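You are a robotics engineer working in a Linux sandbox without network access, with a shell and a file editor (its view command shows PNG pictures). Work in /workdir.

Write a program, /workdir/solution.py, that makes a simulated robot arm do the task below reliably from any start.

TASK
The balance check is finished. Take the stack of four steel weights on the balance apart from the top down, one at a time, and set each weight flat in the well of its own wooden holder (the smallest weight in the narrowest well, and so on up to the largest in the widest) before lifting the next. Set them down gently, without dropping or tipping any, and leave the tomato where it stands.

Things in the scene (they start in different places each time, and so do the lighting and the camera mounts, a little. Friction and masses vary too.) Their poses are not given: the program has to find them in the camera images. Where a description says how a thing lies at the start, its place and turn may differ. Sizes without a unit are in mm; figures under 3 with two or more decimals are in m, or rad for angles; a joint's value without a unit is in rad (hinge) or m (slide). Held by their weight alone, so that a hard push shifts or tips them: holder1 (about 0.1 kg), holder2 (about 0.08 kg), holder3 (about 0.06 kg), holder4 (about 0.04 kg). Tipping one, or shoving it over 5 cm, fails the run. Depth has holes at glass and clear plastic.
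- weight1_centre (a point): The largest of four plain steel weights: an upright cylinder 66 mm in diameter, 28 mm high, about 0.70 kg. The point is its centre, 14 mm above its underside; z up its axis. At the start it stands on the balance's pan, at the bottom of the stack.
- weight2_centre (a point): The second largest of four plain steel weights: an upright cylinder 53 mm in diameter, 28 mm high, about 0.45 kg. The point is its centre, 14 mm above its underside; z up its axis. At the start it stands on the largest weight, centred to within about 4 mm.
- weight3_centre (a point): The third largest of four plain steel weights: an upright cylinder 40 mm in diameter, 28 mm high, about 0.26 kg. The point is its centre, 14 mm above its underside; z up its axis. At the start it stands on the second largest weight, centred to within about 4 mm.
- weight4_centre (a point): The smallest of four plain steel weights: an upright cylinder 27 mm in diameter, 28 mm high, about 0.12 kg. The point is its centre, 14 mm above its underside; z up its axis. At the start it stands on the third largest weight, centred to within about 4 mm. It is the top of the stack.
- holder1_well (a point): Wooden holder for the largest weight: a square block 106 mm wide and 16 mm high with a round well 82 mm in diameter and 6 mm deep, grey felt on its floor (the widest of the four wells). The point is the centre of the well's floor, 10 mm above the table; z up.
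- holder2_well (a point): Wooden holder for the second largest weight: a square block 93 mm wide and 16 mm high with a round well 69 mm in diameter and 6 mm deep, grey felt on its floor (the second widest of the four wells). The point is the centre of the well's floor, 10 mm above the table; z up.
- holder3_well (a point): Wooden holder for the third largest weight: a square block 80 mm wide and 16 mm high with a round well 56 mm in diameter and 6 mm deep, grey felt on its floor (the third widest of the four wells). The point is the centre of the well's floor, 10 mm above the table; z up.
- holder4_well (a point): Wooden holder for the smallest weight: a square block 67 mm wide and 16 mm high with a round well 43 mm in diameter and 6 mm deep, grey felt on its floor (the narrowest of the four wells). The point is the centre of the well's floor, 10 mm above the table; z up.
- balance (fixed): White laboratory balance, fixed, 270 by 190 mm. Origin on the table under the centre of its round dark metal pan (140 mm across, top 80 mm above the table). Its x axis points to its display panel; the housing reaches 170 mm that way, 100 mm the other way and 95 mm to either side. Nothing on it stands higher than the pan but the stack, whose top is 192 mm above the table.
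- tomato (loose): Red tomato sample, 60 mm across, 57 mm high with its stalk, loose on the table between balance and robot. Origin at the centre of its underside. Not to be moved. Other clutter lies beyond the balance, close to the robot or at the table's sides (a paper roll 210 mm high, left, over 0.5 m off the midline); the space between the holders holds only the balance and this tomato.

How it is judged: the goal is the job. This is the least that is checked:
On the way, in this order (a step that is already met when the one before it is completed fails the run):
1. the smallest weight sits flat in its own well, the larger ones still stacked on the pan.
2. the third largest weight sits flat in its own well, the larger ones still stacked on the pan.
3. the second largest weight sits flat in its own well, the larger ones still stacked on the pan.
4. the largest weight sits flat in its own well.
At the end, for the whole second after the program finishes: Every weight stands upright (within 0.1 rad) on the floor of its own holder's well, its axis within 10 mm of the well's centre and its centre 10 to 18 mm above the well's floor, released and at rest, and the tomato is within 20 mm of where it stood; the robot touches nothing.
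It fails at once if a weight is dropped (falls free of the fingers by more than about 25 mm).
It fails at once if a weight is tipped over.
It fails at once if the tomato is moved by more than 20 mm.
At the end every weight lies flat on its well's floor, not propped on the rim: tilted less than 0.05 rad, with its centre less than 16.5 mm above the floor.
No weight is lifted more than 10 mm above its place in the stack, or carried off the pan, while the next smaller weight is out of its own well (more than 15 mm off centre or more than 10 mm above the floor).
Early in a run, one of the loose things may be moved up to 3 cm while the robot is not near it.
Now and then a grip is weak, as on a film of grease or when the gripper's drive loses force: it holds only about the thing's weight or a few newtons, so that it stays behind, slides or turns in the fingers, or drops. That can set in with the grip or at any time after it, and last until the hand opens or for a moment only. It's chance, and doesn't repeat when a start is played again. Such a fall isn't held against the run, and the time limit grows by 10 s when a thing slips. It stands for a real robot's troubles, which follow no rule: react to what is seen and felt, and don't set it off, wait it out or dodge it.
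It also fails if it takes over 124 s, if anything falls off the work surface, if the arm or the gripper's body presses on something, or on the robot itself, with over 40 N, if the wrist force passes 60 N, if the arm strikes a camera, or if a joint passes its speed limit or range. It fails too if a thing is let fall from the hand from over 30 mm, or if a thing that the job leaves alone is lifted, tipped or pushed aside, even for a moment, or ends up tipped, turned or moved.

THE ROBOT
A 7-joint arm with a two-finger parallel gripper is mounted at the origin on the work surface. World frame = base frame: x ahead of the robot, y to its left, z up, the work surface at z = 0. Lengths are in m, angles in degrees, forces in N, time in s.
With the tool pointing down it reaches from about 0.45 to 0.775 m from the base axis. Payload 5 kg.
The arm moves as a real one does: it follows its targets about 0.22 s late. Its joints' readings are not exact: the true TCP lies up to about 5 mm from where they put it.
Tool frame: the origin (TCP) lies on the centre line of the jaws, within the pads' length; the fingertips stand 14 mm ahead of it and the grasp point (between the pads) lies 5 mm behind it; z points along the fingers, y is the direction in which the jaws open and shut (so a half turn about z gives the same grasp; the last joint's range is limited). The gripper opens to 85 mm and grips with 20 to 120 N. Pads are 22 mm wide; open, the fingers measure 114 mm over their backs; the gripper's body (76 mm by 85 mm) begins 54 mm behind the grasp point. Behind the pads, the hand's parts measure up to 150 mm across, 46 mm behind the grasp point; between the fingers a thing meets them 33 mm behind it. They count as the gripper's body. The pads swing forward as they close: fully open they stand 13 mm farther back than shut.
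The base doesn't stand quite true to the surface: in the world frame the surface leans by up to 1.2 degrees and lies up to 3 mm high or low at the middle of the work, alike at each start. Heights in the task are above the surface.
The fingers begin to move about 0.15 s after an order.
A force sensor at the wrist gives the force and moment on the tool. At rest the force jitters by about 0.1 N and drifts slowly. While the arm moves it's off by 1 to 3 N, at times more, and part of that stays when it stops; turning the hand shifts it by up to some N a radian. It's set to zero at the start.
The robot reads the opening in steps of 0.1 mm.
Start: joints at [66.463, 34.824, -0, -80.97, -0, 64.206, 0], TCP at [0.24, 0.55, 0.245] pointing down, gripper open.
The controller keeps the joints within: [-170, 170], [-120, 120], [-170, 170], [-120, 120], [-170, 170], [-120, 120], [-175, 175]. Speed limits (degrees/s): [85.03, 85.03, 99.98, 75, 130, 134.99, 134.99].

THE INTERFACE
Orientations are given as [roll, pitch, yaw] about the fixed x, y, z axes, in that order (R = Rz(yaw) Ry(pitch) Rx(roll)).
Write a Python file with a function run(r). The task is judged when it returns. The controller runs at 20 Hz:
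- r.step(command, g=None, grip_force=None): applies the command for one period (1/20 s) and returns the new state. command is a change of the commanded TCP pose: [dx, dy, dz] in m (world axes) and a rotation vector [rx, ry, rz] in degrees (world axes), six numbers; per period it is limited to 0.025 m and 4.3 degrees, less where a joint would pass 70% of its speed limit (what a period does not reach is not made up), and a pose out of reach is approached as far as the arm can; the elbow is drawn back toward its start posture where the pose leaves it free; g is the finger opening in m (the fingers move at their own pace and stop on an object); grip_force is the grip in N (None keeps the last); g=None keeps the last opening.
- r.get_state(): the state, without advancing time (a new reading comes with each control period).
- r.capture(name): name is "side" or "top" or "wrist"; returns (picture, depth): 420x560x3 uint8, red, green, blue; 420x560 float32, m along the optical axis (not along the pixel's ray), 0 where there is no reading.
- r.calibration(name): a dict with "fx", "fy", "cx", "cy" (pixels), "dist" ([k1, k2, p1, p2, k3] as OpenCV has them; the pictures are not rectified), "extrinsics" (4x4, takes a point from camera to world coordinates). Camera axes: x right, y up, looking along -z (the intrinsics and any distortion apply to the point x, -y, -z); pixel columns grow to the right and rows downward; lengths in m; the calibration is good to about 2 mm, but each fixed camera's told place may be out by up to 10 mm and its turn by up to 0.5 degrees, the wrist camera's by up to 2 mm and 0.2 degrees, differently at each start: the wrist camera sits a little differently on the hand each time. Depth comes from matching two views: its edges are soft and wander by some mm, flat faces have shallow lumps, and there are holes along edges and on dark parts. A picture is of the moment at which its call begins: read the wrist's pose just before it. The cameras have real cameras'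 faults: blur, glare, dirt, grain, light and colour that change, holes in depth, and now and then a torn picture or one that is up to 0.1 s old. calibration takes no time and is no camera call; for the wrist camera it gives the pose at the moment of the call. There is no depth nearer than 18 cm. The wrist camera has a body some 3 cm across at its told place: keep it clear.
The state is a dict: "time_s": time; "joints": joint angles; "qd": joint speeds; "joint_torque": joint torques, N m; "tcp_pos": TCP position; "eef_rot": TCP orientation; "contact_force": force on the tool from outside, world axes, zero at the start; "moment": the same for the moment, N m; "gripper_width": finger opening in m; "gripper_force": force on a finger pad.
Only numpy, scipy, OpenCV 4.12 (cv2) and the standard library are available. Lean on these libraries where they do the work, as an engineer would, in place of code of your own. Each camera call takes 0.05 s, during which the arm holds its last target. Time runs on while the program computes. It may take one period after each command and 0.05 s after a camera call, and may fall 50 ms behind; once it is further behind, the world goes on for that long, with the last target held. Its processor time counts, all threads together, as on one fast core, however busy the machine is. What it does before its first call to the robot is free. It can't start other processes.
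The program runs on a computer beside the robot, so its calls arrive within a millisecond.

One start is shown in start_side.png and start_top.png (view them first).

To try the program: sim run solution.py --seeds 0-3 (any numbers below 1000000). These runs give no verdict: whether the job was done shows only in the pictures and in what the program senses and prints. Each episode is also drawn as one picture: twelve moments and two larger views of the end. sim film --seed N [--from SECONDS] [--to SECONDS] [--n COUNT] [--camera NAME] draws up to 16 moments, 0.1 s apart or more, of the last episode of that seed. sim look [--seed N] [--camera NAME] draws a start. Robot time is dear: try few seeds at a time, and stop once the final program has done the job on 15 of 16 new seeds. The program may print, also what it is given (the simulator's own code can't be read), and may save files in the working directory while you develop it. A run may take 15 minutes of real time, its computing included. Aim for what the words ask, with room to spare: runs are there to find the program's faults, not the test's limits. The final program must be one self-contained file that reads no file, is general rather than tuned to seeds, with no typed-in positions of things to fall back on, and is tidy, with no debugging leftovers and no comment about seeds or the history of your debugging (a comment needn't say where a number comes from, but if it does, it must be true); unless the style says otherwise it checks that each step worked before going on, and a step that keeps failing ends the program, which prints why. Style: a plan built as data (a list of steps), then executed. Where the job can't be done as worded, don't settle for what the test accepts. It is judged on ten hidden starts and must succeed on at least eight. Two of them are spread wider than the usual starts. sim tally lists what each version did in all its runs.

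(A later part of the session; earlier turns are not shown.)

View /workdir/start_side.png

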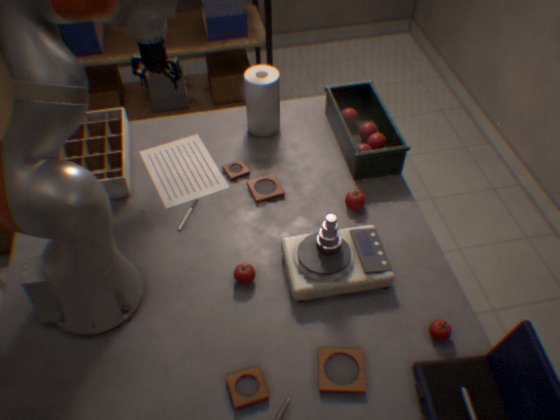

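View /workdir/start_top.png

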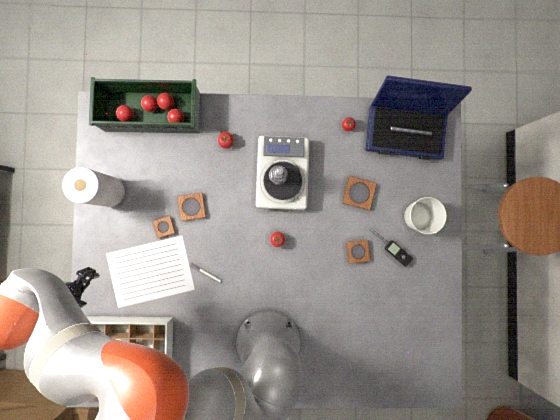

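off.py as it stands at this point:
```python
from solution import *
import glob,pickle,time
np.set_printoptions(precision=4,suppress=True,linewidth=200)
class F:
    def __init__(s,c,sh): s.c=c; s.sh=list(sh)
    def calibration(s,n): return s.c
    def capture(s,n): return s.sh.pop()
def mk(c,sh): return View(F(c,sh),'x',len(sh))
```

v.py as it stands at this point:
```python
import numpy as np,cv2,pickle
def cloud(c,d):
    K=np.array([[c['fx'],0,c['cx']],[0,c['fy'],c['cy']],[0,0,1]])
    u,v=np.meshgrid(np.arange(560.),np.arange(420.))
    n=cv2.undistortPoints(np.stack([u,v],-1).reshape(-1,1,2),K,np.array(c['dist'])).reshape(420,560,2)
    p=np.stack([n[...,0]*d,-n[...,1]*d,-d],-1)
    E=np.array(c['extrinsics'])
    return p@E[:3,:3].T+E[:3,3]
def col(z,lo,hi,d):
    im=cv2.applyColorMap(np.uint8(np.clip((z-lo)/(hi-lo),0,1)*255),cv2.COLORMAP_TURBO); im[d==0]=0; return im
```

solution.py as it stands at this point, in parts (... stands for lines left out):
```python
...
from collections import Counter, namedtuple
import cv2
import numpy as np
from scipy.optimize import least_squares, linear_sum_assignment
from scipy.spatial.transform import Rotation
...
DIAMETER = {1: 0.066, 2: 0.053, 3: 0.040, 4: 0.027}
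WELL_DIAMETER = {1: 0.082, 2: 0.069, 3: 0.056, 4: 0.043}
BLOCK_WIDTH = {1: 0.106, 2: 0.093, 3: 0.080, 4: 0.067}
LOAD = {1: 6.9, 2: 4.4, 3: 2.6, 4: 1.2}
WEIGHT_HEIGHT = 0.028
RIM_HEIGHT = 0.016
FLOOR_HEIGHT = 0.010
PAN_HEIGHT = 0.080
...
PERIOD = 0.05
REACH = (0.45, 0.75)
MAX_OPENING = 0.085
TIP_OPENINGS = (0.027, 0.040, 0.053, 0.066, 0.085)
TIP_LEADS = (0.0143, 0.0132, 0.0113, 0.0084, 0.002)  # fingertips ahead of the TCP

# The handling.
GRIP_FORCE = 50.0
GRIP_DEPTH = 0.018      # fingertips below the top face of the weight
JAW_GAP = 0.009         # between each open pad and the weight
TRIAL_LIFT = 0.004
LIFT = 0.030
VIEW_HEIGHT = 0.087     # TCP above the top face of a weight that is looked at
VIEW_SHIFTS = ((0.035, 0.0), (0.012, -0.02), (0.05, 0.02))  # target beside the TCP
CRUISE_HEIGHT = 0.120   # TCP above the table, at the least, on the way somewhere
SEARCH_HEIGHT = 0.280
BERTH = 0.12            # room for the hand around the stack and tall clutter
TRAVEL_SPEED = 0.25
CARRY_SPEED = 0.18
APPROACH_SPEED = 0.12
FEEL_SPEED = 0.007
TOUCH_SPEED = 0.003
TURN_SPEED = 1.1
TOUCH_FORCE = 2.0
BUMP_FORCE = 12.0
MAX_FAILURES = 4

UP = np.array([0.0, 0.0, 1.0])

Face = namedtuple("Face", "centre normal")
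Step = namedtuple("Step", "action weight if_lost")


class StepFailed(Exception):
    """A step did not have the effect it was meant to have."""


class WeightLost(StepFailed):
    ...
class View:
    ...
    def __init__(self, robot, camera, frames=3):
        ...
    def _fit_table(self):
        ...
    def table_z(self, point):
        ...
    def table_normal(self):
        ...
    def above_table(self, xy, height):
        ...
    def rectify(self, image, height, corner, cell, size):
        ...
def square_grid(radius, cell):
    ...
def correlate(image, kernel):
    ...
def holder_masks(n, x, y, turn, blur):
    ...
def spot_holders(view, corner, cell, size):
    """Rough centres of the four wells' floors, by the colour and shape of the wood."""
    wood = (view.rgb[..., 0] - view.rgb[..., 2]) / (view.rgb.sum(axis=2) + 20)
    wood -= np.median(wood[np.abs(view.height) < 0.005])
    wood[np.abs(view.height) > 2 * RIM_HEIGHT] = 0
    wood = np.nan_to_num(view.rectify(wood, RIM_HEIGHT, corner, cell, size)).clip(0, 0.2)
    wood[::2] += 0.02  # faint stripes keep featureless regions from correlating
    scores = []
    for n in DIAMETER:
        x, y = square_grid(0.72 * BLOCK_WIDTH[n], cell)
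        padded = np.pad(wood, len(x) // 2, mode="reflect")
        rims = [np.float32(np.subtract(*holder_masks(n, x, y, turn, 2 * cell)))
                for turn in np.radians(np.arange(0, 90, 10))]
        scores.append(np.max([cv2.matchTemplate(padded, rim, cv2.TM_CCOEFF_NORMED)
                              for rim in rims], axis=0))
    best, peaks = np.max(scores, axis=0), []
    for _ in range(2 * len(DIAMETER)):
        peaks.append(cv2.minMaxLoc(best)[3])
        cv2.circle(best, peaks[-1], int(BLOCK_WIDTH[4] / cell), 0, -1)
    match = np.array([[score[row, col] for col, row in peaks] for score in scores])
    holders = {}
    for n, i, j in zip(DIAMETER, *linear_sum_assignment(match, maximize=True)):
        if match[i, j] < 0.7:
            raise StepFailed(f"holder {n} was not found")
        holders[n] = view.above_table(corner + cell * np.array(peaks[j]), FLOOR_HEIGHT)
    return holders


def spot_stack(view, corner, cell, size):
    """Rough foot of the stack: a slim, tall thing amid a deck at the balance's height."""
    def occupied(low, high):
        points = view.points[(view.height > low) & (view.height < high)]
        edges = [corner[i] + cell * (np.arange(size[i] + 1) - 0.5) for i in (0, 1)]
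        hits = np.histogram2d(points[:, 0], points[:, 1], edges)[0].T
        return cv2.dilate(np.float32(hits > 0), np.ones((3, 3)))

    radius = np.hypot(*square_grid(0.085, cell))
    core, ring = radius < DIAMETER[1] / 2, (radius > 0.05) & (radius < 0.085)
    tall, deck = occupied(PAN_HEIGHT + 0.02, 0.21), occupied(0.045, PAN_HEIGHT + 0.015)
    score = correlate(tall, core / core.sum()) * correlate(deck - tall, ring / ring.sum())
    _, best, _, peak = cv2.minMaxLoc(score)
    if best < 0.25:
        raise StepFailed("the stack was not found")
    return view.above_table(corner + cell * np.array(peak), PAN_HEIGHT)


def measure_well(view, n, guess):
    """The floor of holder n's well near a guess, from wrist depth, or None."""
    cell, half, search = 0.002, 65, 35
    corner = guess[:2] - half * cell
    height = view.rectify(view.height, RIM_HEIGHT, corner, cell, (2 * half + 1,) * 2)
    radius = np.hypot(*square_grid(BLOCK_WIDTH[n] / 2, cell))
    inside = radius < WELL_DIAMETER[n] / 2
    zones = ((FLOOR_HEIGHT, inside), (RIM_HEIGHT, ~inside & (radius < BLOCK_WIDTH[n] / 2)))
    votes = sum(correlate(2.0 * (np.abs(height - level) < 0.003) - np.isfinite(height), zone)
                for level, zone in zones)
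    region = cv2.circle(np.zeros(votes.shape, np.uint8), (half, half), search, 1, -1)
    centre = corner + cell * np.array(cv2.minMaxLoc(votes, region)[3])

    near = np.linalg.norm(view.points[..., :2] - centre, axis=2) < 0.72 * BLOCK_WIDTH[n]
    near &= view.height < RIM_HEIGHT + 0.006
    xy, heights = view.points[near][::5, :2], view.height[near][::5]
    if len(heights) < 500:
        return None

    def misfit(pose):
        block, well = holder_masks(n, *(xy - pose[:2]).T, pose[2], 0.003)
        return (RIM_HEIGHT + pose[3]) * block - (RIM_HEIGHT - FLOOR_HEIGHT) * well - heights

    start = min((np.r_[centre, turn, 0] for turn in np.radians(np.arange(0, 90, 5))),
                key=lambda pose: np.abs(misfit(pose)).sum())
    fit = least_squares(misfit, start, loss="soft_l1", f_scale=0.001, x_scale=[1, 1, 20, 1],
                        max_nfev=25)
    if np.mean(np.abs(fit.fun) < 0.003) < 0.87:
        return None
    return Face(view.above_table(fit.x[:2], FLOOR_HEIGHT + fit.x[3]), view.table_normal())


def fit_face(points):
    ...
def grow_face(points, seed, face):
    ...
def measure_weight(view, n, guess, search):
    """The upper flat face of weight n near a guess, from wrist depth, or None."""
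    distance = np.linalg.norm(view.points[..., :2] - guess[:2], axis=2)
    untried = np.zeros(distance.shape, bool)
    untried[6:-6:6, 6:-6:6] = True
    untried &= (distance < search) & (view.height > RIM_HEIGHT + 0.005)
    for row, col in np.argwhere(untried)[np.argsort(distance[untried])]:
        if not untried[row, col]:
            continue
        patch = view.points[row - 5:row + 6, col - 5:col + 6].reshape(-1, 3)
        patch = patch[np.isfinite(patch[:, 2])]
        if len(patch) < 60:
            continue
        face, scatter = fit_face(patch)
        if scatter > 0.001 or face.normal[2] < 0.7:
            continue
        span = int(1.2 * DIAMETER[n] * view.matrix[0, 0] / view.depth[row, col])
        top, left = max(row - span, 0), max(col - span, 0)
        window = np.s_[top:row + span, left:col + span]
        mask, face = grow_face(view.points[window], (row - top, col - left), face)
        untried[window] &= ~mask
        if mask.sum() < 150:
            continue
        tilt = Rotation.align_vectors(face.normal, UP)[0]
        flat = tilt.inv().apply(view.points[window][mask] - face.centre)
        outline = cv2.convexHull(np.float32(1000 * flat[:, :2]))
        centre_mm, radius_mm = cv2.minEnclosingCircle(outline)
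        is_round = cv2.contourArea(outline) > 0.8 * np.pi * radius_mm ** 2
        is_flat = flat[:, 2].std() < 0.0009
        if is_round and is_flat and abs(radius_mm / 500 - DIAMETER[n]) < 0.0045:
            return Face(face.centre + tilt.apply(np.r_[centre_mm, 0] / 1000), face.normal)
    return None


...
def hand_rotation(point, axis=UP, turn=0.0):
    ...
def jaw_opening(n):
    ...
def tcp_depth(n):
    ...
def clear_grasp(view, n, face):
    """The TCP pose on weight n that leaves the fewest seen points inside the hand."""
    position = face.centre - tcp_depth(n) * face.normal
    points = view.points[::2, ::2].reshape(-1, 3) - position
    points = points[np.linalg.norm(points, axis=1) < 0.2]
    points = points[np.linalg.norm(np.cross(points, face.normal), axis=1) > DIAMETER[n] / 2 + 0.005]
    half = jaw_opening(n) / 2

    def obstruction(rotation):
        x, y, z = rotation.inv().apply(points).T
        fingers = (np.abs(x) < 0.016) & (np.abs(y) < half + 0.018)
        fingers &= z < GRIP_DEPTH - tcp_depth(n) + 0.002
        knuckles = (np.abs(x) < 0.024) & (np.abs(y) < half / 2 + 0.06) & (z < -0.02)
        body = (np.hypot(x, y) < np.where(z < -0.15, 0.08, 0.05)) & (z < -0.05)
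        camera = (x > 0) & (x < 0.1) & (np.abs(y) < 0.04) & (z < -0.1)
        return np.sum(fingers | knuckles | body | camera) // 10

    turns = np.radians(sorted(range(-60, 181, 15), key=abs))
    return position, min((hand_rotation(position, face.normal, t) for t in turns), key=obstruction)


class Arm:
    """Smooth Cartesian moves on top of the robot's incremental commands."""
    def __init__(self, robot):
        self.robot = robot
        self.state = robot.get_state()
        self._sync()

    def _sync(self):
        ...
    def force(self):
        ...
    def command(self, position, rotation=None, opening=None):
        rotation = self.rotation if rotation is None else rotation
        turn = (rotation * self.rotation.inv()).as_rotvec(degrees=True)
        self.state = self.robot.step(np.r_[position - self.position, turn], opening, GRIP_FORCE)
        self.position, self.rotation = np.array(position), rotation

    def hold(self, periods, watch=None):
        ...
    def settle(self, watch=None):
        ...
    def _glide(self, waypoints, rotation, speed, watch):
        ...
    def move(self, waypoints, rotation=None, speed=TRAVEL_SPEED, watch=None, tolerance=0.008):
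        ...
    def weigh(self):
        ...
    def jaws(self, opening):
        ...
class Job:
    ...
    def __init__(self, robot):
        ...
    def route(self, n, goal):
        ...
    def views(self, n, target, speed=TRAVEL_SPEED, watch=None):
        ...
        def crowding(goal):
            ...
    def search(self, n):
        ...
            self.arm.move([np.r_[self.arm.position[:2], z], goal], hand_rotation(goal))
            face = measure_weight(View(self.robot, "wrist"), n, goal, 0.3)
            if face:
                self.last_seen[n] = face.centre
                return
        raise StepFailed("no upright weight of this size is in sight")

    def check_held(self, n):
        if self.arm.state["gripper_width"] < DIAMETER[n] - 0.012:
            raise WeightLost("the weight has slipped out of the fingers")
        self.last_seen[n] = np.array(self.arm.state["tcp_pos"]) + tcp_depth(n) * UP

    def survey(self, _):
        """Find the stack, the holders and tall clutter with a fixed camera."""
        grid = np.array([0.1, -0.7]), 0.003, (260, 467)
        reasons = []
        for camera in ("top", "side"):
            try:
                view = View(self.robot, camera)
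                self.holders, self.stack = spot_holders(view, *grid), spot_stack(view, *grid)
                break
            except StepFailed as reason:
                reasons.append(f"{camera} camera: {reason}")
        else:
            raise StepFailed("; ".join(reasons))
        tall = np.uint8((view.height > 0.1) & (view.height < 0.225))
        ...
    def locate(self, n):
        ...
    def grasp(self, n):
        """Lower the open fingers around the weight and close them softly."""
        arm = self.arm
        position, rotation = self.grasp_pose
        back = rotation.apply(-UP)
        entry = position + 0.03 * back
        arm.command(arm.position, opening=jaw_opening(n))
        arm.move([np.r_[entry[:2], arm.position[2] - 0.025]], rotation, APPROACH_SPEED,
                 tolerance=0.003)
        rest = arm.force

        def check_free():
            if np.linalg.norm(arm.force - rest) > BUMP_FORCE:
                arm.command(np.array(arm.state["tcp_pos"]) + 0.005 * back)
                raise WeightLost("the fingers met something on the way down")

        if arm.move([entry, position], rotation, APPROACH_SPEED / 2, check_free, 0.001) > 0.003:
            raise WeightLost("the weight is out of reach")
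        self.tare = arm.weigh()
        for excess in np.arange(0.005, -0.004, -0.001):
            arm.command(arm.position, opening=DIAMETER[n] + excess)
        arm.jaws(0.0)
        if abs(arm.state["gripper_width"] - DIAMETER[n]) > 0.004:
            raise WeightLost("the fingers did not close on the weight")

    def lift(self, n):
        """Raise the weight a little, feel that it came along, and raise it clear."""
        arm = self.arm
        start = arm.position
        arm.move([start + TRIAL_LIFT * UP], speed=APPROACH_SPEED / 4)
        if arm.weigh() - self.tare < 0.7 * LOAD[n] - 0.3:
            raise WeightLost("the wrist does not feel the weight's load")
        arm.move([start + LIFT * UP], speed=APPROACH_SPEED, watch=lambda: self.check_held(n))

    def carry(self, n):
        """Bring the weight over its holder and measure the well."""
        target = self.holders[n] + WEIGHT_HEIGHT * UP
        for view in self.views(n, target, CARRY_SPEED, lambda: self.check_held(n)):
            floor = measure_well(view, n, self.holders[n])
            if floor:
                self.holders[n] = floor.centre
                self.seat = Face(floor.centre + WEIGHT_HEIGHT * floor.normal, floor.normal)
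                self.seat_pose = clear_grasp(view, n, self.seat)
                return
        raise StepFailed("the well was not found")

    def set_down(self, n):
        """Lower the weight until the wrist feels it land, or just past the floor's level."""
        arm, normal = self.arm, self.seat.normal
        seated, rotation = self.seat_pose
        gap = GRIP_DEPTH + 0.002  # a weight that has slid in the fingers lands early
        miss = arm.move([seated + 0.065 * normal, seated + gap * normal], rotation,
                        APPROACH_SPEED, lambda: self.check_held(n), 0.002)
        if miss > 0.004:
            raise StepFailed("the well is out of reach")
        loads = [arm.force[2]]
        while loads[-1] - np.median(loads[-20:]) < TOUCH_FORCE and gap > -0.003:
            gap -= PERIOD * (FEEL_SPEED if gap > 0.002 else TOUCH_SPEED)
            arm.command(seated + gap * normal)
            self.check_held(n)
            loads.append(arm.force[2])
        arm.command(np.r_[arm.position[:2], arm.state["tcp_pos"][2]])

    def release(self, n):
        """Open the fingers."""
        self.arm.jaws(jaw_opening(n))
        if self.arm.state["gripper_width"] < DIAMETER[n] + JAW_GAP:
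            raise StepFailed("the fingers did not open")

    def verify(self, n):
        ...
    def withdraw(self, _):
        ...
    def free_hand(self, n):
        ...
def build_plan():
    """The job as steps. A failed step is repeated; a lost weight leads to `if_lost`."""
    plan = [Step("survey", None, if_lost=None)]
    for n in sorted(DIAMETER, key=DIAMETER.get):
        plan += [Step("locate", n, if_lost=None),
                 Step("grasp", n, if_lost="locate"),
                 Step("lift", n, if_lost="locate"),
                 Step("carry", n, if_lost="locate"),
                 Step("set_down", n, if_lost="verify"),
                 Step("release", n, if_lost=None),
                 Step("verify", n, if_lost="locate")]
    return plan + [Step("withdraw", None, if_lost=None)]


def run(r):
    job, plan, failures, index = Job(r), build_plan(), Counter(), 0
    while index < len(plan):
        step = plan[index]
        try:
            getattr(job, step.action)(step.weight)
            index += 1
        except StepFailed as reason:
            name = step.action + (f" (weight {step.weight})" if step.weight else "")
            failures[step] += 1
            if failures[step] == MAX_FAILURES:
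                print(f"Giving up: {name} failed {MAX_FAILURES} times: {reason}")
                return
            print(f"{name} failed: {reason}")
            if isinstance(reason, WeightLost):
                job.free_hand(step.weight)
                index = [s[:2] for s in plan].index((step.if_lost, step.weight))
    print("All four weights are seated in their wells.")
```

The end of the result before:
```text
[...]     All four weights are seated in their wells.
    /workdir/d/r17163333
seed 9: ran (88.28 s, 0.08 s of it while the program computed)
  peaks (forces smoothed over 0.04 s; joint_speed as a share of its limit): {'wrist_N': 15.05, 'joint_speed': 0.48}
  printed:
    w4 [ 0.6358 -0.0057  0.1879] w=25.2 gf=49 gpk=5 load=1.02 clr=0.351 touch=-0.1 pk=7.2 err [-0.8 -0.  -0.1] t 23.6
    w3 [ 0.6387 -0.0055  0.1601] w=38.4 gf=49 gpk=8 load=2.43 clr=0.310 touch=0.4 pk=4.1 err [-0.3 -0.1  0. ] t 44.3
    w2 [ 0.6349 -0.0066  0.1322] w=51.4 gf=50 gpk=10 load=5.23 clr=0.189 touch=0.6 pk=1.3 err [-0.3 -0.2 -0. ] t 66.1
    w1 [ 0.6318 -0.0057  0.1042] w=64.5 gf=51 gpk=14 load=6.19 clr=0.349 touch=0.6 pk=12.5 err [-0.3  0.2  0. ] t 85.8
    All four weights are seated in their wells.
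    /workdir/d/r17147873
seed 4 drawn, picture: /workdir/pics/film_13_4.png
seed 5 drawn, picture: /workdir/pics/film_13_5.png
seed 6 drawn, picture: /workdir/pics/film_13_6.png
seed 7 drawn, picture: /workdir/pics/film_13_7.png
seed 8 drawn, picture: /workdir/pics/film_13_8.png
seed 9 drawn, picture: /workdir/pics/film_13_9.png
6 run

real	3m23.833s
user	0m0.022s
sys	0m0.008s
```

```bash
cd /workdir; python3 -c "
from off import *
import itertools
for f,a,b in (('17079303',55.7,58.3),('17163333',30.7,33.6)):
  log=pickle.load(open(f'd/r{f}/log','rb'))
  for k,s in log:
    if a<s['time_s']<b: print(k,round(s['time_s'],2),s['tcp_pos'][2].round(4),round(s['gripper_width'],4),round(s['gripper_force'],1),s['contact_force'].round(1))
  print([(k,round(len(list(g))*.05,1)) for k,g in itertools.groupby(log,lambda x:x[0])])
"
```

```text
('grasp', 2) 55.74 0.1275 0.0551 0.0 [-0.3 -1.5  0.2]
('grasp', 2) 55.79 0.1275 0.0541 0.0 [-0.4 -1.4  0.1]
('grasp', 2) 55.84 0.1275 0.053 0.5 [ 0.6 -1.3  0.7]
('grasp', 2) 55.89 0.1276 0.0523 16.4 [-0.9 -1.2  4.2]
('grasp', 2) 55.94 0.1277 0.0517 36.3 [-2.6 -1.3  8.2]
('grasp', 2) 55.99 0.1278 0.0513 50.1 [-2.8 -1.1 11.1]
('grasp', 2) 56.04 0.1278 0.0513 50.1 [-2.9 -1.3 11.3]
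('grasp', 2) 56.09 0.1277 0.0512 53.4 [-1.2 -1.4  6.1]
('grasp', 2) 56.14 0.1277 0.0512 53.5 [-0.9 -1.3  5.6]
('grasp', 2) 56.19 0.1277 0.0512 53.5 [-1.2 -1.3  6.3]
('lift', 2) 56.24 0.1276 0.0515 41.0 [ 0.2 -1.3  2.5]
('lift', 2) 56.29 0.1276 0.0517 37.6 [-0.  -1.3  2.9]
('lift', 2) 56.34 0.1276 0.0517 37.1 [-0.  -1.4  2.4]
('lift', 2) 56.39 0.1276 0.0517 37.1 [ 0.4 -1.2  0.6]
('lift', 2) 56.44 0.1277 0.0517 36.8 [ 0.  -1.2 -2.2]
('lift', 2) 56.49 0.1278 0.0517 36.6 [-0.2 -1.1 -2.6]
('lift', 2) 56.54 0.1281 0.0517 36.1 [-0.3 -1.2 -2.7]
('lift', 2) 56.59 0.1286 0.0517 35.4 [-0.3 -1.1 -2.6]
('lift', 2) 56.64 0.1291 0.0517 34.6 [-0.2 -1.2 -2.7]
('lift', 2) 56.69 0.1297 0.0517 33.8 [-0.1 -1.2 -2.3]
('lift', 2) 56.74 0.1302 0.0517 33.0 [-0.2 -1.3 -2.7]
('lift', 2) 56.79 0.1305 0.0517 32.5 [ 0.  -1.  -2.6]
('lift', 2) 56.84 0.1308 0.0517 32.0 [-0.1 -1.2 -2.5]
('lift', 2) 56.89 0.131 0.0517 31.8 [-0.2 -1.2 -2.5]
('lift', 2) 56.94 0.1311 0.0517 31.6 [ 0.  -1.4 -2.4]
('lift', 2) 56.99 0.1312 0.0517 31.4 [-0.  -1.3 -2.4]
('lift', 2) 57.04 0.1313 0.0515 35.7 [-0.2 -1.3 -2.5]
('lift', 2) 57.09 0.1313 0.0514 36.8 [-0.  -1.6 -3. ]
('lift', 2) 57.14 0.1313 0.0514 37.0 [-0.1 -1.3 -2.8]
('lift', 2) 57.19 0.1313 0.0514 37.0 [ 0.  -1.3 -3.1]
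('lift', 2) 57.24 0.1313 0.0514 37.0 [ 0.  -1.3 -2.9]
('lift', 2) 57.29 0.1313 0.0514 37.0 [-0.  -1.3 -3.2]
('lift', 2) 57.34 0.1313 0.0514 37.0 [-0.1 -1.2 -2.7]
('lift', 2) 57.39 0.1314 0.0514 37.0 [-0.1 -1.3 -3.1]
('lift', 2) 57.44 0.1316 0.0514 37.0 [-0.3 -1.2 -3.4]
('lift', 2) 57.49 0.132 0.0514 37.0 [-0.1 -1.2 -3.3]
('lift', 2) 57.54 0.133 0.0514 37.0 [ 0.1 -1.3 -3.2]
('lift', 2) 57.59 0.1345 0.0513 37.0 [-0.2 -1.7 -3.5]
('lift', 2) 57.64 0.1368 0.0511 37.0 [ 0.1 -1.4 -3.6]
('lift', 2) 57.69 0.1397 0.0507 36.9 [-0. -1. -3.]
('lift', 2) 57.74 0.143 0.0497 36.8 [-0.3 -1.3 -2.9]
('lift', 2) 57.79 0.1465 0.0425 0.0 [ 0.3 -1.1 -0.5]
('lift', 2) 57.84 0.1495 0.0347 0.0 [-0.1 -1.4 -0.1]
('lift', 2) 57.89 0.152 0.0267 0.0 [-0.1 -1.5  0.3]
('lift', 2) 57.94 0.1539 0.0188 0.0 [-0.3 -1.2  0.2]
('lift', 2) 57.99 0.1552 0.0106 0.0 [-0.4 -1.6  0.2]
('lift', 2) 58.04 0.1561 0.0166 0.0 [-0.3 -1.4  0.3]
('lift', 2) 58.09 0.1566 0.024 0.0 [-0.3 -1.   0.2]
('lift', 2) 58.14 0.157 0.0315 0.0 [-0.3 -1.2  0.4]
('lift', 2) 58.19 0.1572 0.039 0.0 [-0.6 -1.2  0.4]
('lift', 2) 58.24 0.1574 0.0463 0.0 [-0.5 -1.1  0.4]
('lift', 2) 58.29 0.1575 0.0537 0.0 [-0.4 -1.   0.1]
[(('locate', 4), 4.4), (('grasp', 4), 6.0), (('lift', 4), 2.0), (('carry', 4), 3.4), (('set_down', 4), 6.1), (('release', 4), 0.5), (('verify', 4), 1.3), (('locate', 3), 3.2), (('grasp', 3), 5.1), (('lift', 3), 2.1), (('carry', 3), 4.6), (('set_down', 3), 5.9), (('release', 3), 0.5), (('verify', 3), 1.3), (('locate', 2), 3.7), (('grasp', 2), 5.2), (('lift', 2), 2.7), (('locate', 2), 1.2), (('grasp', 2), 4.4), (('lift', 2), 2.1), (('carry', 2), 2.9), (('set_down', 2), 6.0), (('release', 2), 0.5), (('verify', 2), 1.3), (('locate', 1), 2.7), (('grasp', 1), 5.1), (('lift', 1), 1.8), (('locate', 1), 1.3), (('grasp', 1), 4.1), (('lift', 1), 2.0), (('carry', 1), 3.1), (('set_down', 1), 5.4), (('release', 1), 0.5), (('verify', 1), 2.2)]
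('grasp', 3) 30.74 0.1556 0.058 0.0 [ 1.   2.  -0.1]
('grasp', 3) 30.79 0.1556 0.058 0.0 [0.9 1.9 0.1]
('grasp', 3) 30.84 0.1556 0.0522 0.0 [ 1.1  1.9 -0.2]
('grasp', 3) 30.89 0.1556 0.0451 0.0 [ 1.   1.8 -0.2]
('grasp', 3) 30.94 0.1556 0.0431 0.0 [0.7 2.  0. ]
('grasp', 3) 30.99 0.1556 0.042 0.0 [ 1.   1.9 -0.1]
('grasp', 3) 31.04 0.1556 0.041 0.3 [0.4 1.9 0.6]
('grasp', 3) 31.09 0.1556 0.0401 0.2 [1.  1.9 0.2]
('grasp', 3) 31.14 0.1557 0.0393 16.0 [0.2 1.8 3. ]
('grasp', 3) 31.19 0.1558 0.0387 35.2 [-0.5  1.8  5.9]
('grasp', 3) 31.24 0.1559 0.0384 49.2 [-0.8  1.7  7.8]
('grasp', 3) 31.29 0.1559 0.0384 49.2 [-0.7  1.8  8.2]
('grasp', 3) 31.34 0.1558 0.0382 50.2 [0.4 1.8 3.6]
('grasp', 3) 31.39 0.1558 0.0382 50.4 [0.4 1.9 5.4]
('grasp', 3) 31.44 0.1557 0.039 26.8 [0.9 1.8 1. ]
('grasp', 3) 31.49 0.1556 0.0391 22.3 [1.  1.7 1.3]
('grasp', 3) 31.54 0.1556 0.0391 22.0 [1.  1.9 1.3]
('lift', 3) 31.59 0.1556 0.0391 21.9 [0.8 1.8 1.2]
('lift', 3) 31.64 0.1556 0.0391 21.9 [0.9 2.  1.4]
('lift', 3) 31.69 0.1556 0.0391 21.9 [0.9 2.  0.8]
('lift', 3) 31.74 0.1557 0.0391 21.8 [ 1.2  1.9 -0.9]
('lift', 3) 31.79 0.1557 0.0391 21.7 [ 1.1  1.9 -2.1]
('lift', 3) 31.84 0.1559 0.0391 21.5 [ 0.9  1.8 -1.9]
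('lift', 3) 31.89 0.1563 0.0391 21.2 [ 0.9  1.7 -2.1]
('lift', 3) 31.94 0.1567 0.0391 20.8 [ 0.9  1.7 -2.1]
('lift', 3) 31.99 0.1573 0.0391 20.4 [ 1.1  1.9 -2.1]
('lift', 3) 32.04 0.1578 0.0391 19.9 [ 0.9  1.7 -1.8]
('lift', 3) 32.09 0.1583 0.0391 19.5 [ 0.7  1.9 -1.7]
('lift', 3) 32.14 0.1587 0.0391 19.2 [ 0.7  2.  -1.7]
('lift', 3) 32.19 0.159 0.0391 18.9 [ 0.7  1.9 -1.5]
('lift', 3) 32.24 0.1592 0.0391 18.8 [ 1.1  1.7 -1.5]
('lift', 3) 32.29 0.1593 0.0391 18.7 [ 0.9  1.8 -1.7]
('lift', 3) 32.34 0.1594 0.0391 19.0 [ 0.9  1.8 -1.7]
('lift', 3) 32.39 0.1594 0.039 21.5 [ 0.9  1.8 -1.8]
('lift', 3) 32.44 0.1595 0.039 21.9 [ 0.8  1.7 -1.8]
('lift', 3) 32.49 0.1595 0.039 21.9 [ 0.6  1.7 -1.9]
('lift', 3) 32.54 0.1595 0.039 21.9 [ 0.7  1.8 -1.9]
('lift', 3) 32.59 0.1595 0.039 21.9 [ 0.7  1.8 -1.8]
('lift', 3) 32.64 0.1595 0.039 21.9 [ 0.7  1.9 -1.9]
('lift', 3) 32.69 0.1595 0.039 21.9 [ 0.7  1.9 -1.9]
('lift', 3) 32.74 0.1596 0.039 21.9 [ 0.7  1.8 -1.8]
('lift', 3) 32.79 0.1597 0.039 21.9 [ 0.7  1.6 -1.8]
('lift', 3) 32.84 0.1602 0.039 21.9 [ 0.9  1.4 -2.4]
('lift', 3) 32.89 0.1611 0.039 21.9 [ 0.6  1.3 -2.4]
('lift', 3) 32.94 0.1627 0.0388 21.9 [ 0.9  1.3 -2.5]
('lift', 3) 32.99 0.165 0.0387 21.9 [ 0.5  1.7 -2.3]
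('lift', 3) 33.04 0.1679 0.0385 21.9 [ 1.1  1.8 -1.8]
('lift', 3) 33.09 0.1712 0.038 21.9 [ 1.1  2.2 -1.8]
('lift', 3) 33.14 0.1746 0.034 0.2 [-1.   1.8  2.2]
('lift', 3) 33.19 0.1777 0.0261 0.0 [1.2 2.3 0.4]
('lift', 3) 33.24 0.1802 0.018 0.0 [0.9 1.8 0.3]
('lift', 3) 33.29 0.1821 0.01 0.0 [0.4 1.8 0.4]
('lift', 3) 33.34 0.1834 0.0019 0.0 [0.4 2.  0.2]
('lift', 3) 33.39 0.1843 0.0079 0.0 [0.5 2.1 0.2]
('lift', 3) 33.44 0.1849 0.0152 0.0 [ 0.3  1.9 -0. ]
('lift', 3) 33.49 0.1852 0.0227 0.0 [0.6 1.9 0.1]
('lift', 3) 33.54 0.1855 0.0302 0.0 [ 0.7  1.7 -0.2]
('lift', 3) 33.59 0.1856 0.0378 0.0 [ 0.6  1.8 -0.1]
[(('locate', 4), 4.2), (('grasp', 4), 5.9), (('lift', 4), 2.1), (('carry', 4), 3.2), (('set_down', 4), 5.8), (('release', 4), 0.5), (('verify', 4), 1.3), (('locate', 3), 2.8), (('grasp', 3), 5.1), (('lift', 3), 2.6), (('locate', 3), 1.2), (('grasp', 3), 4.3), (('lift', 3), 2.1), (('carry', 3), 4.0), (('set_down', 3), 6.0), (('release', 3), 0.5), (('verify', 3), 1.4), (('locate', 2), 3.5), (('grasp', 2), 5.1), (('lift', 2), 2.0), (('carry', 2), 4.2), (('set_down', 2), 5.8), (('release', 2), 0.5), (('verify', 2), 1.3), (('locate', 1), 3.5), (('grasp', 1), 5.2), (('lift', 1), 2.1), (('carry', 1), 3.8), (('set_down', 1), 5.7), (('release', 1), 0.5), (('verify', 1), 2.2)]
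```

```bash
cd /workdir; cat ed.py - > e2.py <<'E'
rep("GRIP_FORCE = 50.0\n","GRIP_FORCE = 50.0\nWEAK_FORCE = 42.0       # a pad force below this is a failing grip\nRESCUE_FORCE = 120.0\n")
rep("""        self.state = robot.get_state()
""","""        self.state = robot.get_state()
        self.grip = GRIP_FORCE
""")
rep("opening, GRIP_FORCE)","opening, self.grip)")
rep('''    def check_held(self, n):
''','''    def grip_is_weak(self):
        return self.arm.state["gripper_force"] < WEAK_FORCE

    def check_held(self, n):
        """Keep track of the carried weight, and squeeze harder if the grip weakens."""
''')
rep('''out of the fingers")
        self.last_seen[n] = np.array(self.arm.state["tcp_pos"]) + tcp_depth(n) * UP
''','''out of the fingers")
        if self.grip_is_weak():
            self.arm.grip = RESCUE_FORCE
        self.last_seen[n] = np.array(self.arm.state["tcp_pos"]) + tcp_depth(n) * UP

    def land(self, n, position, normal):
        """Lower the weight until the wrist feels it land, or the TCP is just past a position."""
        arm = self.arm
        gap = (arm.position - position) @ normal
        loads = [arm.force[2]]
        while loads[-1] - np.median(loads[-20:]) < TOUCH_FORCE and gap > -0.003:
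            gap -= PERIOD * (FEEL_SPEED if gap > 0.002 else TOUCH_SPEED)
            arm.command(position + gap * normal)
            self.check_held(n)
            loads.append(arm.force[2])
        arm.command(np.r_[arm.position[:2], arm.state["tcp_pos"][2]])
''')
between("        arm.move([start + TRIAL_LIFT","    def carry",'''        arm.move([start + TRIAL_LIFT * UP], speed=APPROACH_SPEED / 4)
        if arm.weigh() - self.tare < 0.7 * LOAD[n] - 0.4:
            raise WeightLost("the wrist does not feel the weight's load")
        if not self.grip_is_weak():
            arm.move([start + LIFT * UP], speed=APPROACH_SPEED, watch=lambda: self.check_held(n))
        if self.grip_is_weak():
            self.land(n, start, UP)
            raise WeightLost("the grip is weak, so the weight was put back")

''')
between("        arm, normal = self.arm, self.seat.normal","    def release",'''        (seated, rotation), normal = self.seat_pose, self.seat.normal
        gap = GRIP_DEPTH + 0.002  # a weight that has slid in the fingers lands early
        miss = self.arm.move([seated + 0.065 * normal, seated + gap * normal], rotation,
                             APPROACH_SPEED, lambda: self.check_held(n), 0.002)
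        if miss > 0.004:
            raise StepFailed("the well is out of reach")
        self.land(n, seated, normal)

''')
rep("Lower the weight until the wrist feels it land, or just past the floor's level.","Lower the weight into the well, the last stretch by feel.")
rep("        arm.command(arm.position, opening=jaw_opening(n))\n","        arm.grip = GRIP_FORCE\n        arm.command(arm.position, opening=jaw_opening(n))\n")
open('solution.py','w').write(s)
E
python3 e2.py; cat > inj.py <<'E'
import random
rnd=random.Random(time.time())
when={4:rnd.randint(5,62), rnd.choice([3,3,2,1]):rnd.randint(5,62)}; cnt=Counter()
def HOOK(s,c,g,f):
    if s.tag[0]=='carry' and s.tag[1] in when:
        n=s.tag[1]; cnt[n]+=1
        if cnt[n]==when[n]: g=DIAMETER[n]+.003; print('INJECT',n,when[n],s.log[-1][1]['tcp_pos'])
        if cnt[n]==when[n]+3: g=0.
    return c,g,f
E
cat solution.py tail.py inj.py > devinj.py; sim run devinj.py --seeds 10-13
```

```text
seed 10: ran (111.83 s, 0.18 s of it while the program computed)
  peaks (forces smoothed over 0.04 s; joint_speed as a share of its limit): {'wrist_N': 14.93, 'joint_speed': 0.36}
  printed:
    INJECT 4 19 [0.6259 0.0419 0.2136]
    w4 [ 0.6264 -0.0462  0.1874] w=25.2 gf=49 gpk=6 load=1.37 FAIL at 14.36 [0.6244 0.1483 0.1697]
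    carry (weight 4) failed: the weight has slipped out of the fingers
    w4 [0.7217 0.1075 0.0217] w=25.2 gf=49 gpk=5 load=1.25 clr=0.176 touch=-0.3 pk=8.8 err [ 1.9  0.9 -0.4] t 35.0
    w3 [ 0.6292 -0.0469  0.1597] w=38.4 gf=49 gpk=7 load=2.76 clr=0.431 touch=0.1 pk=7.9 err [ 1.7 -1.3 -0.2] t 56.3
    INJECT 2 61 [ 0.6306 -0.3277  0.1189]
    w2 [ 0.6291 -0.0457  0.1318] w=51.4 gf=50 gpk=10 load=4.32 clr=0.293 FAIL at 70.11 [ 0.6307 -0.3279  0.1191]
    set_down (weight 2) failed: the weight has slipped out of the fingers
     FAIL at 73.16 [ 0.6361 -0.3321  0.1225]
    verify (weight 2) failed: the weight is [ 4.1 30.8  5.5] mm off its seat and tilted by 0.01 rad
    w2 [ 0.6228 -0.3311  0.0412] w=51.4 gf=50 gpk=9 load=4.59 clr=0.288 touch=0.2 pk=3.9 err [ 1.9 -0.7 -0.1] t 88.8
    w1 [ 0.631  -0.0444  0.1037] w=64.5 gf=51 gpk=15 load=7.39 clr=0.341 touch=0.4 pk=12.4 err [ 1.5  1.  -0.1] t 109.4
    All four weights are seated in their wells.
    /workdir/d/r17463655
seed 11: stopped at 124.01 s: out of time (124.01 s, 0.12 s of it while the program computed)
  peaks (forces smoothed over 0.04 s; joint_speed as a share of its limit): {'wrist_N': 12.53, 'joint_speed': 0.61}
  printed:
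    INJECT 4 37 [0.5947 0.2271 0.1309]
    w4 [0.5729 0.0166 0.1882] w=25.2 gf=49 gpk=6 load=1.13 FAIL at 15.37 [0.5958 0.2391 0.12  ]
    carry (weight 4) failed: the weight has slipped out of the fingers
    w4 [0.6647 0.2504 0.0223] w=25.2 gf=49 gpk=5 load=0.56 clr=0.186 touch=-0.3 pk=10.5 err [-0.3 -0.2 -0.3] t 35.8
    w3 [0.5701 0.0167 0.1605] w=38.4 gf=49 gpk=9 load=2.62 clr=0.455 touch=0.2 pk=10.3 err [-0.4  0.1 -0.1] t 57.0
    INJECT 2 54 [0.2986 0.2906 0.1261]
    w2 [0.569  0.0175 0.1326] w=51.4 gf=50 gpk=13 load=3.83 clr=0.248 FAIL at 70.82 [0.2936 0.2955 0.1252]
    set_down (weight 2) failed: the weight has slipped out of the fingers
     FAIL at 75.67 [0.3109 0.323  0.123 ]
    verify (weight 2) failed: the weight is not seen in its well
     FAIL at 91.82 [0.4343 0.4375 0.2768]
    locate (weight 2) failed: no upright weight of this size is in sight
     FAIL at 106.82 [0.4341 0.4377 0.2768]
    locate (weight 2) failed: no upright weight of this size is in sight
     FAIL at 121.97 [0.4343 0.4375 0.2768]
    locate (weight 2) failed: no upright weight of this size is in sight
    /workdir/d/r17498422
seed 12: ran (122.87 s, 0.12 s of it while the program computed)
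  peaks (forces smoothed over 0.04 s; joint_speed as a share of its limit): {'wrist_N': 18.02, 'joint_speed': 0.38}
  printed:
    INJECT 4 25 [ 0.4963 -0.0762  0.2054]
    w4 [0.581  0.0317 0.1898] w=25.0 gf=49 gpk=6 load=1.51 FAIL at 14.43 [ 0.4279 -0.1618  0.1671]
    carry (weight 4) failed: the weight has slipped out of the fingers
    w4 [ 0.493  -0.1857  0.0277] w=26.5 gf=8 gpk=9 FAIL at 27.88 [ 0.4929 -0.1858  0.0219]
    lift (weight 4) failed: the grip is weak, so the weight was put back
    w4 [ 0.4936 -0.1859  0.0277] w=25.2 gf=49 gpk=9 load=1.24 clr=0.347 touch=-0.5 pk=18.6 err [ 0.7 -0.8 -0.3] t 45.2
    w3 [0.5806 0.0316 0.1621] w=38.2 gf=49 gpk=9 load=3.22 clr=0.131 touch=0.2 pk=5.8 err [ 0.7  0.2 -0.2] t 68.2
    INJECT 2 28 [0.5586 0.1923 0.146 ]
    w2 [0.5819 0.0298 0.134 ] w=51.3 gf=50 gpk=12 load=4.71 FAIL at 80.58 [0.5447 0.285  0.1184]
    carry (weight 2) failed: the weight has slipped out of the fingers
    w2 [0.5738 0.2547 0.0352] w=51.3 gf=50 gpk=12 load=5.05 clr=0.244 touch=0.2 pk=5.6 err [ 1.   0.3 -0.2] t 100.1
    w1 [0.5821 0.033  0.106 ] w=64.4 gf=51 gpk=16 load=7.20 clr=0.303 touch=0.6 pk=0.6 err [ 0.6 -0.  -0.2] t 120.5
    All four weights are seated in their wells.
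    /workdir/d/r17473324
seed 13: ran (90.95 s, 0.25 s of it while the program computed)
  peaks (forces smoothed over 0.04 s; joint_speed as a share of its limit): {'wrist_N': 6.1, 'joint_speed': 0.7}
  printed:
    INJECT 4 17 [ 0.569  -0.0079  0.2145]
    w4 [0.6047 0.0531 0.1885] w=25.2 gf=49 gpk=6 load=1.27 FAIL at 13.97 [ 0.5096 -0.1071  0.1939]
    carry (weight 4) failed: the weight has slipped out of the fingers
     FAIL at 33.42 [ 0.7314 -0.094   0.2758]
    locate (weight 4) failed: no upright weight of this size is in sight
     FAIL at 52.22 [ 0.7313 -0.094   0.2758]
    locate (weight 4) failed: no upright weight of this size is in sight
     FAIL at 70.82 [ 0.7315 -0.094   0.2758]
    locate (weight 4) failed: no upright weight of this size is in sight
     FAIL at 89.57 [ 0.7314 -0.094   0.2758]
    Giving up: locate (weight 4) failed 4 times: no upright weight of this size is in sight
    /workdir/d/r17465561
seed 10 drawn, picture: /workdir/pics/film_17_10.png
seed 11 drawn, picture: /workdir/pics/film_17_11.png
seed 12 drawn, picture: /workdir/pics/film_17_12.png
seed 13 drawn, picture: /workdir/pics/film_17_13.png
4 run
```

```bash
cd /workdir; cat > show.py <<'E'
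import sys
from off import *
from v import col
ims=[]
for a in sys.argv[1:]:
    f,ix=a.split(':')
    for i in ix.split(','):
        t,n,c,sh=pickle.load(open(f'd/r{f}/v{int(i):02d}','rb')); v=mk(c,sh); im=sh[0][0][...,::-1].astype(float); im=np.uint8(np.clip(im*110/im.mean(),0,255)).copy()
        cv2.putText(im,f'{f}:{i} {t}',(5,20),0,.6,(0,255,255),2)
        ims.append(np.vstack([im,col(np.nan_to_num(v.height),-.005,.1,np.nan_to_num(v.depth))]))
cv2.imwrite('m.png',np.hstack(ims))
E
python3 show.py 17498422:11,13 17465561:2,5
```

View /workdir/m.png

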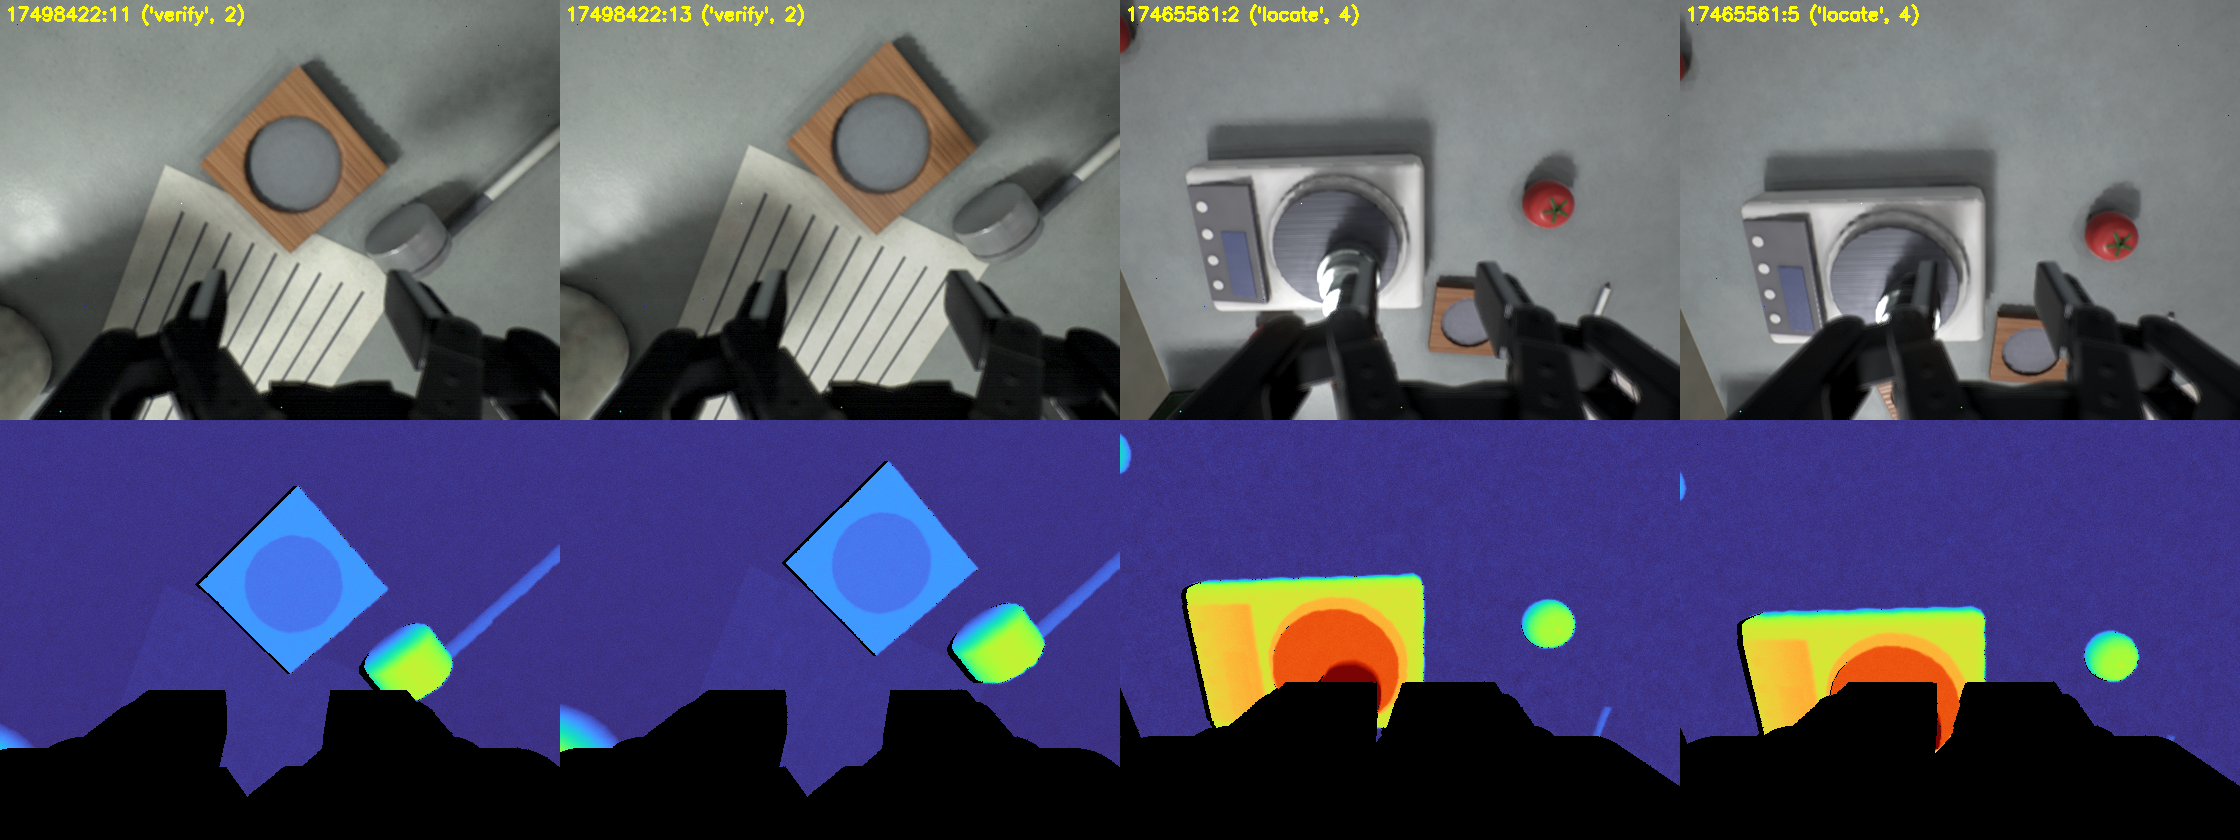

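```bash
cd /workdir; cat ed.py - > e3.py <<'E'
rep("MAX_FAILURES = 4\n","")
rep("RESCUE_FORCE = 120.0","RESCUE_FORCE = 100.0")
rep('"action weight if_lost"','"action weight attempts if_lost", defaults=[None]')
between("    def check_held(self, n):","    def land(",'''    def check_held(self, n):
        """Keep track of the weight in the fingers."""
        if self.arm.state["gripper_width"] < DIAMETER[n] - 0.012:
            raise WeightLost("the weight has slipped out of the fingers")
        self.last_seen[n] = np.array(self.arm.state["tcp_pos"]) + tcp_depth(n) * UP

    def keep_hold(self, n):
        """Watch a weight in the air, and squeeze harder if the grip weakens."""
        self.check_held(n)
        if self.grip_is_weak():
            self.arm.grip = RESCUE_FORCE

''')
between("        if arm.weigh() - self.tare","    def carry",'''        came_along = arm.weigh() - self.tare > 0.7 * LOAD[n] - 0.6
        if came_along and not self.grip_is_weak():
            arm.move([start + LIFT * UP], speed=APPROACH_SPEED, watch=lambda: self.keep_hold(n))
        if not came_along or self.grip_is_weak():
            self.land(n, start, UP)
            raise WeightLost("the grip is too weak to carry the weight")

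''')
rep("CARRY_SPEED, lambda: self.check_held(n)","CARRY_SPEED, lambda: self.keep_hold(n)")
rep("APPROACH_SPEED, lambda: self.check_held(n)","APPROACH_SPEED, lambda: self.keep_hold(n)")
rep("range(-60, 181, 15)","range(-60, 120, 15)")
between('    plan = [Step("survey"',"def run(r)",'''    plan = [Step("survey", None, attempts=4)]
    for n in sorted(DIAMETER, key=DIAMETER.get):
        plan += [Step("locate", n, attempts=2),
                 Step("grasp", n, attempts=3, if_lost="locate"),
                 Step("lift", n, attempts=4, if_lost="locate"),
                 Step("carry", n, attempts=3, if_lost="locate"),
                 Step("set_down", n, attempts=3, if_lost="verify"),
                 Step("release", n, attempts=3),
                 Step("verify", n, attempts=3, if_lost="locate")]
    return plan + [Step("withdraw", None, attempts=1)]


''')
rep("== MAX_FAILURES","== step.attempts"); rep("{MAX_FAILURES}","{step.attempts}")
open('solution.py','w').write(s)
E
python3 e3.py
python3 - <<'E'
s=open('/workdir/solution.py').read()
s=s.replace("        if match[i, j] < 0.7:","        M['hold'].append(match[i,j]); M['distr'].append(match[:,4:].max())\n        if match[i, j] < 0.7:")
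s=s.replace("    if best < 0.25:","    M['stack'].append(best); cv2.circle(score,peak,40,0,-1); M['stack2'].append(score.max())\n    if best < 0.25:")
s=s.replace("    if np.mean(np.abs(fit.fun)","    M['well'].append(np.mean(np.abs(fit.fun)<.003))\n    if np.mean(np.abs(fit.fun)")
s=s.replace("            return Face(face.centre + tilt","            M['dia'].append(radius_mm*2-1000*DIAMETER[n]); M['round'].append(cv2.contourArea(outline)/np.pi/radius_mm**2); M['flat'].append(1000*flat[:,2].std())\n            return Face(face.centre + tilt")
import collections,glob,pickle
M=collections.defaultdict(list); exec(s); exec(open('/workdir/off.py').read().split('\n',1)[1])
for d in sorted(glob.glob('/workdir/d/r*/')):
    if '17465561' in d or '17498422' in d: continue
    for f in sorted(glob.glob(d+'v*')):
        t,n,c,sh=pickle.load(open(f,'rb')); v=mk(c,sh); g=v.origin+v.axes[:,1]*.04
        if t[0]=='survey':
            grid = np.array([0.1, -0.7]), 0.003, (260, 467); spot_holders(v,*grid); spot_stack(v,*grid)
        elif t[0]=='carry': measure_well(v,t[1],g) or print('miss',f,t)
        else: measure_weight(v,t[1],g,.3) or print('miss',f,t)
for k,v in M.items(): print(k,len(v),np.percentile(v,[0,5,50,95,100]))
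E
```

View /workdir/pics/film_17_13.png

```text
hold 32 [0.826  0.9088 0.9288 0.9465 0.9467]
distr 32 [0.587  0.587  0.6328 0.6667 0.6667]
stack 8 [0.9552 0.963  0.9827 0.9973 0.9973]
stack2 8 [0.0715 0.0735 0.0803 0.086  0.0862]
dia 76 [-1.2837 -0.845  -0.4971 -0.1155  0.0063]
round 76 [0.8681 0.9215 0.9595 0.976  0.9781]
flat 76 [0.4263 0.4303 0.4633 0.5232 0.6363]
well 33 [0.9484 0.9533 0.9705 0.9814 0.9844]
```

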